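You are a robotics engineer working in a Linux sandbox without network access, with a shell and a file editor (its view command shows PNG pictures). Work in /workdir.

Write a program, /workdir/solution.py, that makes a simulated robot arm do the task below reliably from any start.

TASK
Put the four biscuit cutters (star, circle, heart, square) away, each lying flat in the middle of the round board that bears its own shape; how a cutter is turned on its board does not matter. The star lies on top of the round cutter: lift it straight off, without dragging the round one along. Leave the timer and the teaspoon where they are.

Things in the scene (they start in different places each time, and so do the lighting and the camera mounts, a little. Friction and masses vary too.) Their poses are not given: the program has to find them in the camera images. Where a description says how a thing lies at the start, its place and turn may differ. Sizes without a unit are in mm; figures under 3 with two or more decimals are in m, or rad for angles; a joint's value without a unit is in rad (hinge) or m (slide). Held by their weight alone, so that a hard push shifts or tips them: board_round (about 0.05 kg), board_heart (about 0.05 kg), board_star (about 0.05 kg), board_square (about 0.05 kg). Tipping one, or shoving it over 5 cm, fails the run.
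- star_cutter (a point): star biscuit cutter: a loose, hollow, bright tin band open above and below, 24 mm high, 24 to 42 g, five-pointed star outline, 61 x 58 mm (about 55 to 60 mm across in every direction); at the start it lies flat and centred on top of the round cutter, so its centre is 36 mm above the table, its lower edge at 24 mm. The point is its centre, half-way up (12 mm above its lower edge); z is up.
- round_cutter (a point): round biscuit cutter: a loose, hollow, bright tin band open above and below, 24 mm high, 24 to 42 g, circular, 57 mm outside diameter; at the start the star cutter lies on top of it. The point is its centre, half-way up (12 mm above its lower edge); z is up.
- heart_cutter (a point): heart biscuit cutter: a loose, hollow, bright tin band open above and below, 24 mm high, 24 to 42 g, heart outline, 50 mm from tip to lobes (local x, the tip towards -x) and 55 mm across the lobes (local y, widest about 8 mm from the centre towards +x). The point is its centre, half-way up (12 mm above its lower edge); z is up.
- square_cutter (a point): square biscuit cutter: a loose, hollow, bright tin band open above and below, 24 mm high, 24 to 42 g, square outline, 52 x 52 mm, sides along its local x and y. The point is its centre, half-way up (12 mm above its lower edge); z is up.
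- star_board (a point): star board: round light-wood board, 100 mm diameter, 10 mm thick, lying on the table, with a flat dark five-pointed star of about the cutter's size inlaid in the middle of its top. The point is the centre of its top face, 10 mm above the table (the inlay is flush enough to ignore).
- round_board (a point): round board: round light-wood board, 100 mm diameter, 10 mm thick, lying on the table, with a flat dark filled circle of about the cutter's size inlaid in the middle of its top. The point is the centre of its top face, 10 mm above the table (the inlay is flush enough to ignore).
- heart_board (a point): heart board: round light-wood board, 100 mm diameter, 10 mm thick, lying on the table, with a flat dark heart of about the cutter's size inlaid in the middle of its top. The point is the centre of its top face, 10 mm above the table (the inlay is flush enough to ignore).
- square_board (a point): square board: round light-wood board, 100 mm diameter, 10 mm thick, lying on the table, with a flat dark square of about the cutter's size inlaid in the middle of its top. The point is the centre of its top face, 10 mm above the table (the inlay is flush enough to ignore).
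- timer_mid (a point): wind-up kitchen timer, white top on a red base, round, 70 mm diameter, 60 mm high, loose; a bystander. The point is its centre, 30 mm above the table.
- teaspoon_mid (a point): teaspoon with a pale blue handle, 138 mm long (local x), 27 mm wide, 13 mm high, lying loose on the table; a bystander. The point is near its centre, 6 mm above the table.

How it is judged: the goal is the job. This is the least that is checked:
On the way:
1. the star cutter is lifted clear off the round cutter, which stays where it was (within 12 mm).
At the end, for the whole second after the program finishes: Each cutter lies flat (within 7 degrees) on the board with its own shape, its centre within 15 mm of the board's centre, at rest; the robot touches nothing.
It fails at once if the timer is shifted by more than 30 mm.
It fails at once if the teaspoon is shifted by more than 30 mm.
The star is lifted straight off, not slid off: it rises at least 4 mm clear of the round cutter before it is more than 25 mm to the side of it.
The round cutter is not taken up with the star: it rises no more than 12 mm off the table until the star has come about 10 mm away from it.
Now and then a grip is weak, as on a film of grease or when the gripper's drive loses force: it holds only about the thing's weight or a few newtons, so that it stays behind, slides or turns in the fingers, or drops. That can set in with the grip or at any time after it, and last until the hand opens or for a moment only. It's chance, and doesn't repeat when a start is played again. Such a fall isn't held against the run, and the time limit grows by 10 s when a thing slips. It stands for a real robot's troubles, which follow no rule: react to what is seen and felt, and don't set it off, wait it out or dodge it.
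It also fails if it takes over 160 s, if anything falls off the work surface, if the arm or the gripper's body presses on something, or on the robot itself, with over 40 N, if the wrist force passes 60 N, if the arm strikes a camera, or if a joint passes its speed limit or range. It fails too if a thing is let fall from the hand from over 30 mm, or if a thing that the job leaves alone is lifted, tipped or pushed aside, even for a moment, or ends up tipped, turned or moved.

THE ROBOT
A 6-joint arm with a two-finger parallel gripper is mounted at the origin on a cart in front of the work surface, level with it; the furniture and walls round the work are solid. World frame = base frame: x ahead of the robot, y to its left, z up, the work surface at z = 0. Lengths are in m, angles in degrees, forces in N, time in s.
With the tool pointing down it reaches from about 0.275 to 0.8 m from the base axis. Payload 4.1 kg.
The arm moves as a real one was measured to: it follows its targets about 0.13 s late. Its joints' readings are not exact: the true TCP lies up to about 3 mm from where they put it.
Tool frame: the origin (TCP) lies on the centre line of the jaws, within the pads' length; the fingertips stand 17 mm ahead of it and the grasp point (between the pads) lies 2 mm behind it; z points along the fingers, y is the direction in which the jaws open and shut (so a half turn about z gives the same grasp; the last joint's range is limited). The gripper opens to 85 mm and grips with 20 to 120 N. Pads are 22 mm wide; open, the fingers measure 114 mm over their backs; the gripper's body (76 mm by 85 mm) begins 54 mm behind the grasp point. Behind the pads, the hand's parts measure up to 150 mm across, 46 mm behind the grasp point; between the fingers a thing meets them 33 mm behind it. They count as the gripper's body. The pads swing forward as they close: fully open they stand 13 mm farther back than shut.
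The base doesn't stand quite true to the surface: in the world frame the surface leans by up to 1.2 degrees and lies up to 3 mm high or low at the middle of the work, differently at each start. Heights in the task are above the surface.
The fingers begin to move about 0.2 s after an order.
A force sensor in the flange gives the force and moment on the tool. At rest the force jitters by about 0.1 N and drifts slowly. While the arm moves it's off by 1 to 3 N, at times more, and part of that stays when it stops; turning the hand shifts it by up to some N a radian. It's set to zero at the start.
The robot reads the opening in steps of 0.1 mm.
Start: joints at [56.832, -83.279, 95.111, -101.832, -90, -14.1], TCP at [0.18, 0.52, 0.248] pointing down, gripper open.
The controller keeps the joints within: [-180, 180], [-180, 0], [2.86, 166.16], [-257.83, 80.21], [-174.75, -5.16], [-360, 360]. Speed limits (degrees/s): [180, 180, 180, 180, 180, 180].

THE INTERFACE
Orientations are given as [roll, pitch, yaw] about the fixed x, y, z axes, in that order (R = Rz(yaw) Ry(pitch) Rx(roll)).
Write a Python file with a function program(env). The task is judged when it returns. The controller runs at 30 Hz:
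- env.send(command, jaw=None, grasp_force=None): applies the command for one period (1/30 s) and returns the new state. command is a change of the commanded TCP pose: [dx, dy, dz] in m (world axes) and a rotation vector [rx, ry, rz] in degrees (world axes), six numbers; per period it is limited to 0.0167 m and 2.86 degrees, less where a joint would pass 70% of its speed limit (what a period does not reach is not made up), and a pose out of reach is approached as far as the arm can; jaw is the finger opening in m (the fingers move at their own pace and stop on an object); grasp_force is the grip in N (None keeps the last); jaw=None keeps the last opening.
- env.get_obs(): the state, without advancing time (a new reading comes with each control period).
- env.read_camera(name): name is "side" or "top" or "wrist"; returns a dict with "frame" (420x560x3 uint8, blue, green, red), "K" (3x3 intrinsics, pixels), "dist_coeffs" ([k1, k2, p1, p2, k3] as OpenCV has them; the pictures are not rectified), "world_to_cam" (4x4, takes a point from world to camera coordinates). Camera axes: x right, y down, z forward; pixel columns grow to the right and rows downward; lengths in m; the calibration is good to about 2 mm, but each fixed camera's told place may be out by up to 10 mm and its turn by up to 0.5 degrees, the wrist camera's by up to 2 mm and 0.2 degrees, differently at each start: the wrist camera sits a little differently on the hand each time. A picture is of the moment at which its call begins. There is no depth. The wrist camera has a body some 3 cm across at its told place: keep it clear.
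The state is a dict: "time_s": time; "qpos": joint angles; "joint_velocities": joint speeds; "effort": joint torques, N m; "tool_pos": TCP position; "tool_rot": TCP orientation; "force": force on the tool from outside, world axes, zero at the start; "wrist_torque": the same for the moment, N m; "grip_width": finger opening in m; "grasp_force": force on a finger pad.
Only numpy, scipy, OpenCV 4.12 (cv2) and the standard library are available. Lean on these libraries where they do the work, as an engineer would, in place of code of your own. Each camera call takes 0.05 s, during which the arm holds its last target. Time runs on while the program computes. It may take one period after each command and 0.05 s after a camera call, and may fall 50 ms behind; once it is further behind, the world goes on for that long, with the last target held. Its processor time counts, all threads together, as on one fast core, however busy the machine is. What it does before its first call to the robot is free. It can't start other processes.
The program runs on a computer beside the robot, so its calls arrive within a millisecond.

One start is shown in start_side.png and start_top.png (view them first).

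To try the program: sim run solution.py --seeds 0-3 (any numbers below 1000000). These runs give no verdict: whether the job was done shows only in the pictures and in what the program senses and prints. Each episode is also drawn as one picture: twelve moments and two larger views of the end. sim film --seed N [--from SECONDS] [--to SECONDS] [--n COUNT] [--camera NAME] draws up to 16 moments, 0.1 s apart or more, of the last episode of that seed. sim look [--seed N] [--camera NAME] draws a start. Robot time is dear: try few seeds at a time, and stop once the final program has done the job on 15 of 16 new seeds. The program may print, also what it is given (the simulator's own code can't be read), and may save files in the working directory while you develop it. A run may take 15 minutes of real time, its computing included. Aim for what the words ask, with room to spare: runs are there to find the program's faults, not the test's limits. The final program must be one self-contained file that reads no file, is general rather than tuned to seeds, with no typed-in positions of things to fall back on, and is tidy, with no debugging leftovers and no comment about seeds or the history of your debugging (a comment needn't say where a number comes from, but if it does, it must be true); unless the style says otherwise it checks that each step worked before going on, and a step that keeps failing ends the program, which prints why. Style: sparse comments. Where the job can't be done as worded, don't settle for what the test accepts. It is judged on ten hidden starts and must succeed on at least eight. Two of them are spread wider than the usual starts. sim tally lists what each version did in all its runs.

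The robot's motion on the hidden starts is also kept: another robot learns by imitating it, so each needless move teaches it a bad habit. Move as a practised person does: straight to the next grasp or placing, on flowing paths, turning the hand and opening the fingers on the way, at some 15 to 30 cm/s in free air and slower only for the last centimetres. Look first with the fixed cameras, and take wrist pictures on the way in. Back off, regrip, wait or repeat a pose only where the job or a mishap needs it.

View /workdir/start_side.png

View /workdir/start_top.png

```bash
cd /workdir; ls -la; sim --help; sim run --help; sim look --help; sim film --help; nproc; python3 -c "import cv2,scipy,numpy;print(cv2.__version__,scipy.__version__,numpy.__version__)"
```

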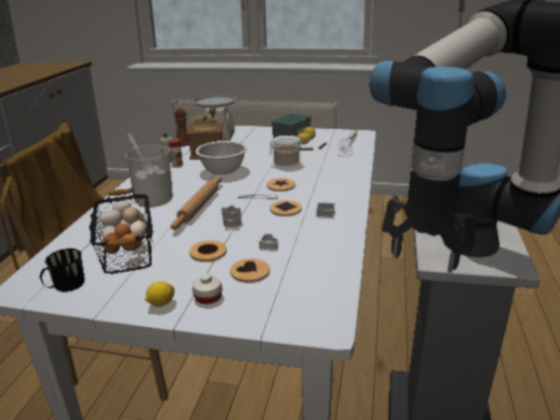

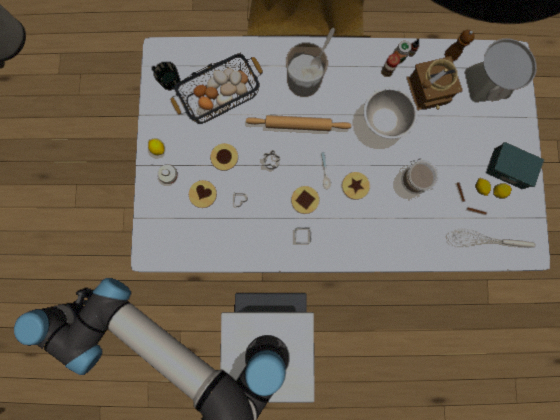

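```text
total 652
drwxr-xr-x  3 agent agent   4096 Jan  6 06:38 .
drwxr-xr-x 23 root  root    4096 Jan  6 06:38 ..
drwxr-xr-x  2 agent agent   4096 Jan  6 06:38 pics
-rw-r--r--  1 agent agent 294860 Jan  1  1970 start_side.png
-rw-r--r--  1 agent agent 358485 Jan  1  1970 start_top.png
usage: sim [-h] {run,look,film,tally} ...

positional arguments:
  {run,look,film,tally}

options:
  -h, --help            show this help message and exit
usage: sim run [-h] [--seeds SEEDS] [--film] program

positional arguments:
  program

options:
  -h, --help     show this help message and exit
  --seeds SEEDS
  --film
usage: sim look [-h] [--seed SEED] [--camera CAMERA]

options:
  -h, --help       show this help message and exit
  --seed SEED
  --camera CAMERA
usage: sim film [-h] [--seed SEED] [--from START] [--to STOP] [--n N]
                [--camera CAMERA]

options:
  -h, --help       show this help message and exit
  --seed SEED
  --from START
  --to STOP
  --n N
  --camera CAMERA
4
4.12.0 1.16.1 2.3.5
```

```bash
cd /workdir; for s in 0 1 2 3 4 5; do sim look --seed $s; done; sim look --seed 0 --camera wrist;  sim look --seed 0 --camera top; ls pics; sim tally
```

```text
picture: /workdir/pics/look_1.png
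picture: /workdir/pics/look_2.png
picture: /workdir/pics/look_3.png
picture: /workdir/pics/look_4.png
picture: /workdir/pics/look_5.png
picture: /workdir/pics/look_6.png
picture: /workdir/pics/look_7.png
picture: /workdir/pics/look_8.png
look_1.png
look_2.png
look_3.png
look_4.png
look_5.png
look_6.png
look_7.png
look_8.png
no runs yet
```

```bash
cd /workdir; python3 -c "
import cv2,numpy as np
ims=[cv2.imread(f'pics/look_{i}.png') for i in range(1,9)]
print([i.shape for i in ims])
"
```

View /workdir/pics/look_1.png

View /workdir/pics/look_7.png

```text
[(420, 560, 3), (420, 560, 3), (420, 560, 3), (420, 560, 3), (420, 560, 3), (420, 560, 3), (420, 560, 3), (420, 560, 3)]
```

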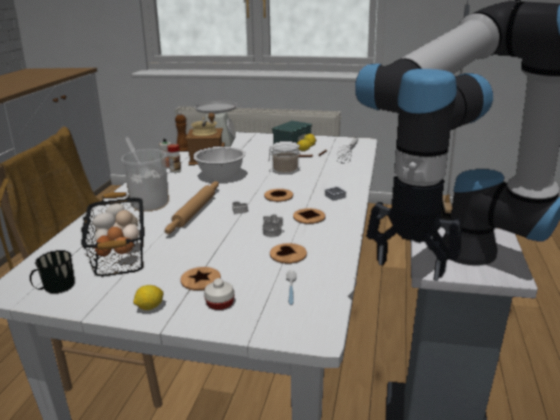

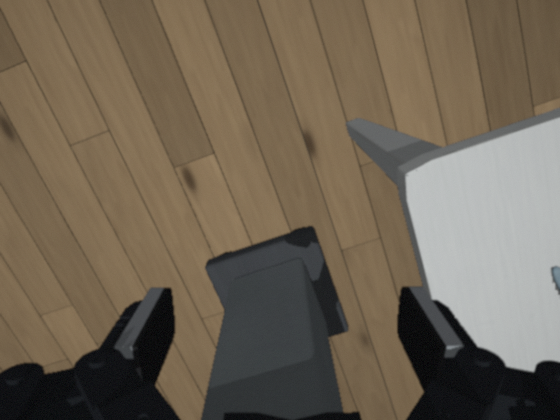

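```bash
cd /workdir; mkdir -p data; for s in $(seq 0 23); do for c in top side; do p=$(sim look --seed $s --camera $c | awk '{print $2}'); mv $p data/look_${c}_$s.png; done; done
cat > probe.py <<'E'
import numpy as np, cv2, pickle, time
def program(env):
    np.set_printoptions(precision=4,suppress=True)
    o=env.get_obs(); print(o)
    for n in ['top','side','wrist']:
        c=env.read_camera(n); print(n,c['K'],c['dist_coeffs'],np.linalg.inv(c['world_to_cam']),sep='\n')
E
sim run probe.py --seeds 0
python3 -c "
import cv2,numpy as np
ims=[cv2.resize(cv2.imread(f'data/look_top_{i}.png')[20:300,110:560],None,fx=1.4,fy=1.4) for i in range(12)]
cv2.imwrite('pics/m.png',np.vstack([np.hstack(ims[i:i+3]) for i in range(0,12,3)]))
"
```

View /workdir/pics/m.png

```text
seed 0: ran (1.45 s)
  peaks (forces smoothed over 0.04 s; joint_speed as a share of its limit): {'wrist_N': 0.02, 'joint_speed': 0.0}
  printed:
    {'time_s': 0.0, 'qpos': array([  56.8315,  -83.2794,   95.1115, -101.8316,  -90.0002,  -14.1009]), 'joint_velocities': array([ 0.0697, -0.0558, -0.1811, -0.0423, -0.152 ,  0.0005]), 'effort': array([ -0.0419, -28.3478, -22.6307,  -2.504 ,  -0.0102,   0.0014]), 'tool_pos': array([0.1797, 0.5198, 0.2483]), 'tool_rot': array([179.9999,   0.0005,  70.9324]), 'force': array([0., 0., 0.]), 'wrist_torque': array([-0.    , -0.0006,  0.0004]), 'grasp_force': 0.0, 'grip_width': 0.085396}
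    top
    [[426.8276   0.     280.2596]
     [  0.     426.8276 198.3802]
     [  0.       0.       1.    ]]
    [-0.0658  0.      0.      0.      0.    ]
    [[-0.0002 -0.9922  0.125   0.3567]
     [-1.      0.0014  0.0095 -0.0271]
     [-0.0096 -0.1249 -0.9921  1.4995]
     [ 0.      0.      0.      1.    ]]
    side
    [[504.4099   0.     282.3664]
     [  0.     504.4099 208.2743]
     [  0.       0.       1.    ]]
    [-0.1099  0.      0.      0.      0.    ]
    [[-0.9768 -0.0812  0.1983  0.2292]
     [-0.2139  0.4223 -0.8809  1.2382]
     [-0.0122 -0.9028 -0.4299  0.6779]
     [ 0.      0.      0.      1.    ]]
    wrist
    [[390.5403   0.     278.3195]
     [  0.     390.5403 209.2788]
     [  0.       0.       1.    ]]
    [-0.0358  0.      0.      0.      0.    ]
    [[ 0.9445 -0.3116 -0.1038  0.2043]
     [-0.3284 -0.8966 -0.2971  0.5964]
     [-0.0005  0.3147 -0.9492  0.3735]
     [ 0.      0.      0.      1.    ]]
1 run
```

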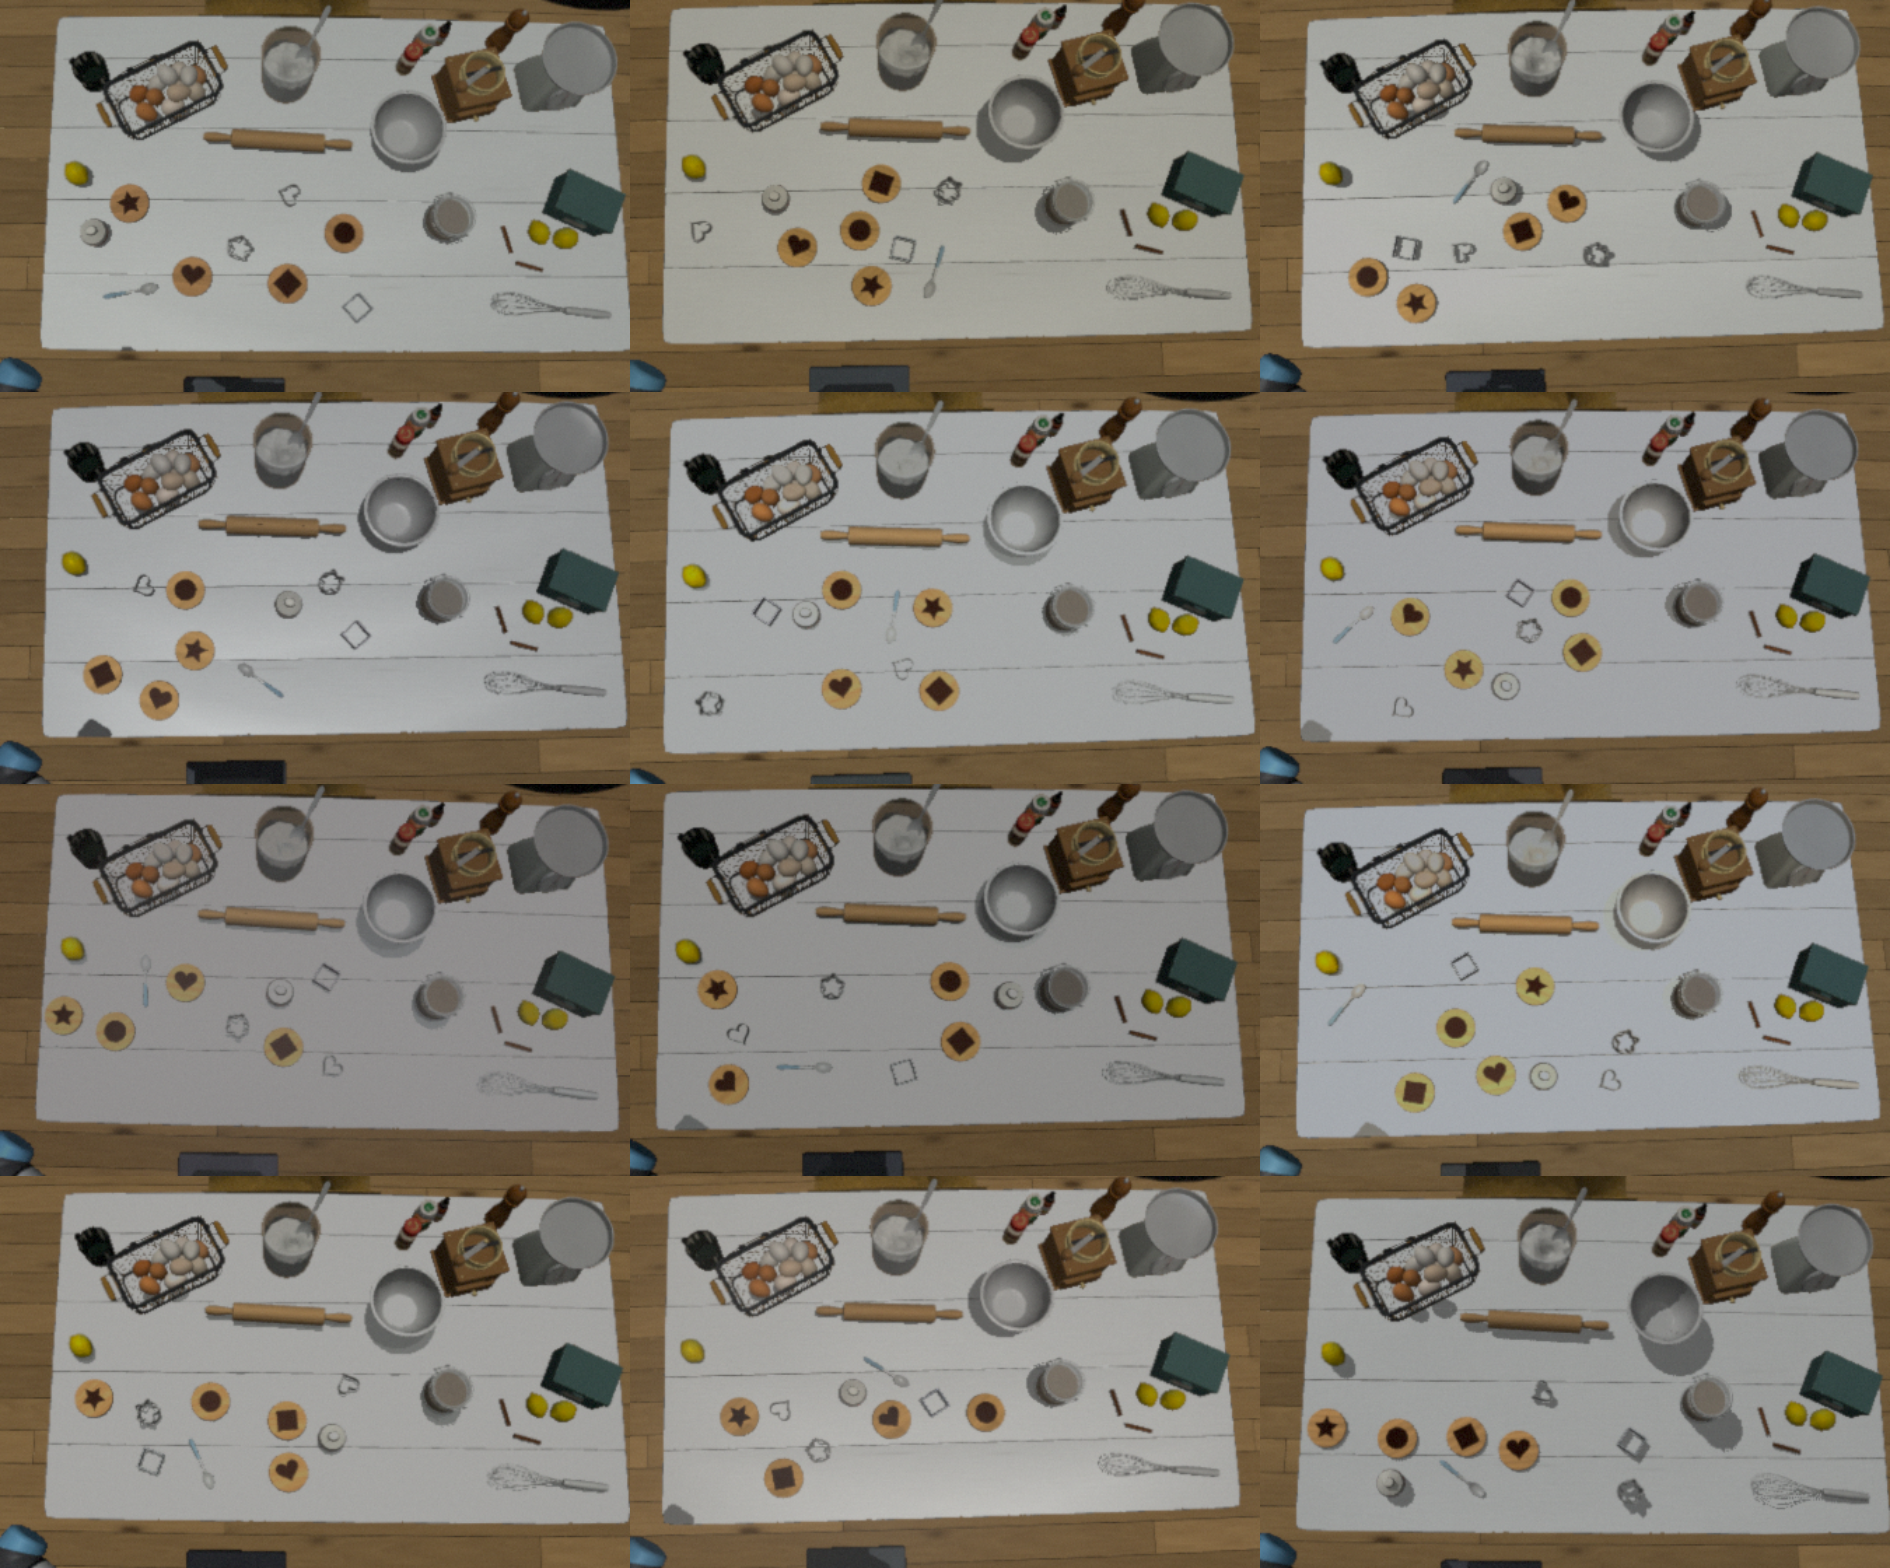

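```bash
cd /workdir; python3 -c "
import cv2,numpy as np
ims=[cv2.resize(cv2.imread(f'data/look_top_{i}.png')[120:290,120:460],None,fx=1.9,fy=1.9,interpolation=cv2.INTER_CUBIC) for i in range(12,24)]
cv2.imwrite('pics/m.png',np.vstack([np.hstack(ims[i:i+3]) for i in range(0,12,3)]))
ims=[cv2.resize(cv2.imread(f'data/look_side_{i}.png')[140:340,130:400],None,fx=2.3,fy=2.3,interpolation=cv2.INTER_CUBIC) for i in [0,2,6,10,11,4]]
cv2.imwrite('pics/m2.png',np.vstack([np.hstack(ims[i:i+3]) for i in range(0,6,3)]))
"
```

View /workdir/pics/m.png

View /workdir/pics/m2.png

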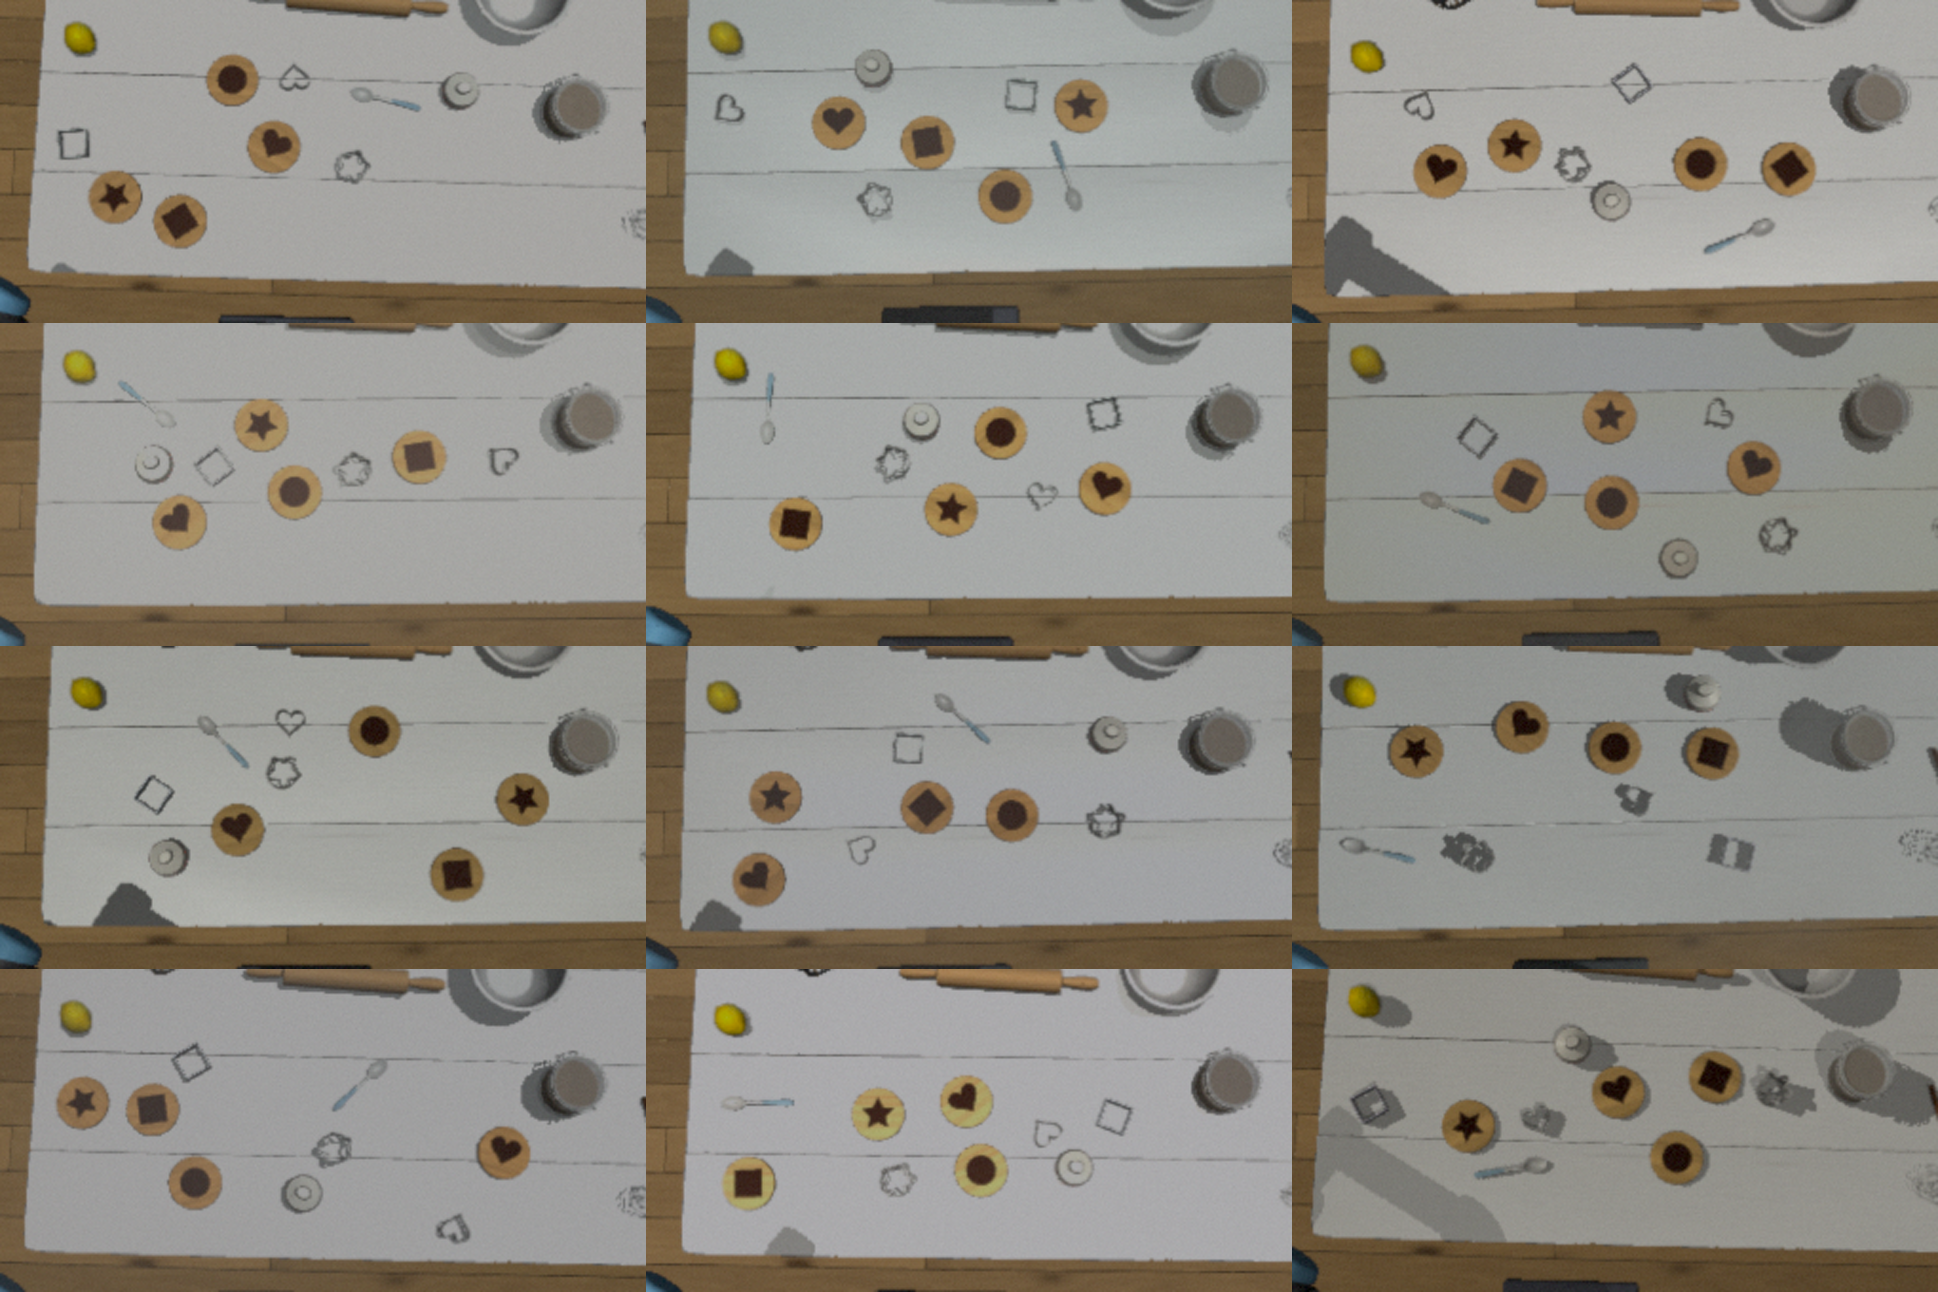

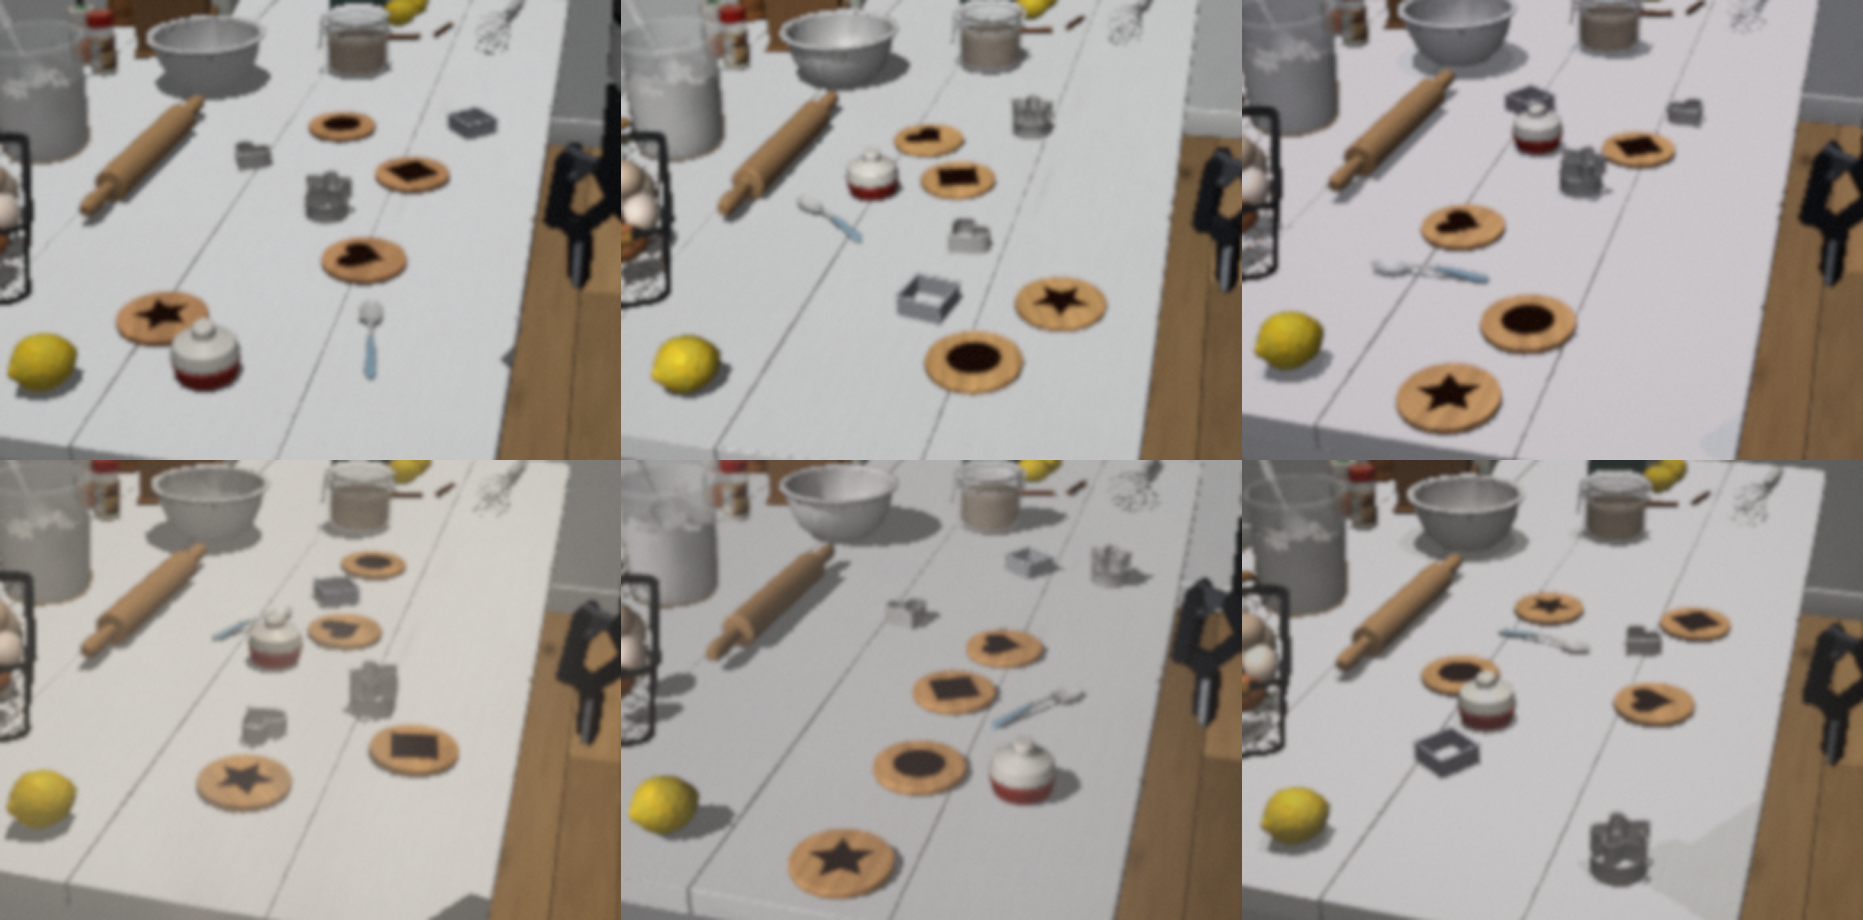

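```bash
cd /workdir; cat > probe.py <<'E'
import numpy as np, cv2, pickle, time
from scipy.spatial.transform import Rotation as Rot
SEED=__SEED__
PX={23:[(161,190.5),(249.5,198),(372.6,182)],20:[(216,229),(301.6,200),(355,229)],15:[(232.6,196),(305,197),(385,192.6)]}[SEED]
def back(c,uv,z):
    n=cv2.undistortPoints(np.array([[uv]],float),np.array(c['K']),np.array(c['dist_coeffs']))[0,0]
    T=np.linalg.inv(c['world_to_cam']); d=T[:3,:3]@[*n,1]; return T[:3,3]+d*(z-T[2,3])/d[2]
def program(env):
    np.set_printoptions(precision=4,suppress=True)
    log=[];tr=[]
    def shot(n,tag):
        o=env.get_obs(); c=env.read_camera(n); c['obs']=o; c['tag']=tag; c['name']=n; log.append(c); return c
    top=shot('top','s'); shot('side','s')
    o=env.get_obs(); cur=np.r_[o['tool_pos'],o['tool_rot'][2]]
    def step(p,jaw=None):
        nonlocal cur
        d=p-cur; o=env.send([*d[:3],0,0,d[3]],jaw=jaw); cur=p.copy(); tr.append((cur,o)); return o
    def move(p,v=0.2,shots=(),jaw=None):
        a=cur.copy(); p=np.array(p,float); T=max(np.linalg.norm((p-a)[:3])/v*1.3,abs(p[3]-a[3])/40,0.4); n=int(T*30)
        for i in range(1,n+1):
            s=i/n; step(a+(p-a)*(3*s*s-2*s**3),jaw)
            if i in [int(x*n) for x in shots]: shot('wrist','mov')
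    def wait(n,jaw=None):
        for i in range(n): o=step(cur,jaw)
        return o
    for k,uv in enumerate(PX):
        p=back(top,uv,0.02); yaw=[60,90,130][k]
        move([p[0],p[1],0.17,yaw],shots=(0.6,0.85))
        move([p[0],p[1],0.085,yaw],shots=(0.2,0.7),v=0.1); wait(8); shot('wrist','rest')
        move([p[0],p[1],0.15,yaw])
    if SEED==15:
        move([0.36,-0.15,0.06,100])
        for jaw in (0.085,0.055,0.0):
            wait(25,jaw); f0=wait(1)['force']
            while True:
                o=step(cur-[0,0,0.0005,0])
                if o['force'][2]-f0[2]>4 or cur[2]<-0.02: break
            print(jaw,o['grip_width'],cur,o['tool_pos'],o['force']-f0)
            for i in range(5): o=step(cur+[0,0,0.0005,0]); print('   ',o['tool_pos'][2].round(4),(o['force']-f0).round(1))
            shot('wrist','touch')
            move([0.36,-0.15,0.035,100])
    pickle.dump((log,tr),open(f'data/probe_{SEED}.pkl','wb'))
E
for s in 23 20 15; do sed "s/__SEED__/$s/" probe.py > probe_s.py; sim run probe_s.py --seeds $s; done
python3 -c "
import cv2,numpy as np,pickle
for s in (23,20,15):
  log,_=pickle.load(open(f'data/probe_{s}.pkl','rb'))
  w=[c['frame'] for c in log if c['name']=='wrist']
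  cv2.imwrite(f'pics/w{s}.png',np.vstack([np.hstack([w[5*k+j] for j in (0,2,4)]) for k in range(3)]))
"
```

View /workdir/pics/w23.png

View /workdir/pics/w20.png

View /workdir/pics/w15.png

```text
seed 23: ran (14.92 s)
  peaks (forces smoothed over 0.04 s; joint_speed as a share of its limit): {'wrist_N': 1.56, 'joint_speed': 0.25}
seed 23 drawn, picture: /workdir/pics/film_2_23.png
1 run
seed 20: ran (13.65 s)
  peaks (forces smoothed over 0.04 s; joint_speed as a share of its limit): {'wrist_N': 1.55, 'joint_speed': 0.38}
seed 20 drawn, picture: /workdir/pics/film_3_20.png
1 run
seed 15: ran (28.47 s)
  peaks (forces smoothed over 0.04 s; joint_speed as a share of its limit): {'wrist_N': 57.17, 'joint_speed': 0.29}
  printed:
    0.085 0.084952 [  0.36   -0.15   -0.003 100.   ] [ 0.3601 -0.1501 -0.0011] [-7.0274  5.0456 20.1868]
        -0.0014 [-18.2  11.6  44.7]
        -0.0015 [-24.3  15.4  57.3]
        -0.0014 [-22.4  14.7  50.7]
        -0.0014 [-17.3  10.4  37.1]
        -0.0012 [-11.1   6.5  22.8]
    0.055 0.055055999999999994 [  0.36   -0.15    0.006 100.   ] [ 0.3601 -0.15    0.0078] [-5.48    5.5749 18.786 ]
        0.0076 [-17.2  13.2  46.4]
        0.0075 [-21.2  16.9  58.4]
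        0.0076 [-19.8  15.5  52.1]
        0.0077 [-15.6  11.6  38.3]
        0.0078 [-9.5  6.9 22.8]
    0.0 -0.0 [  0.36  -0.15   0.01 100.  ] [ 0.36   -0.15    0.0118] [-4.6096  3.704  22.5163]
        0.0116 [-16.2  13.4  51.8]
        0.0115 [-20.4  16.5  61.3]
        0.0116 [-18.9  15.   55. ]
        0.0117 [-14.2  11.3  41.4]
        0.0118 [-8.1  6.4 23.8]
seed 15 drawn, picture: /workdir/pics/film_4_15.png
1 run
```

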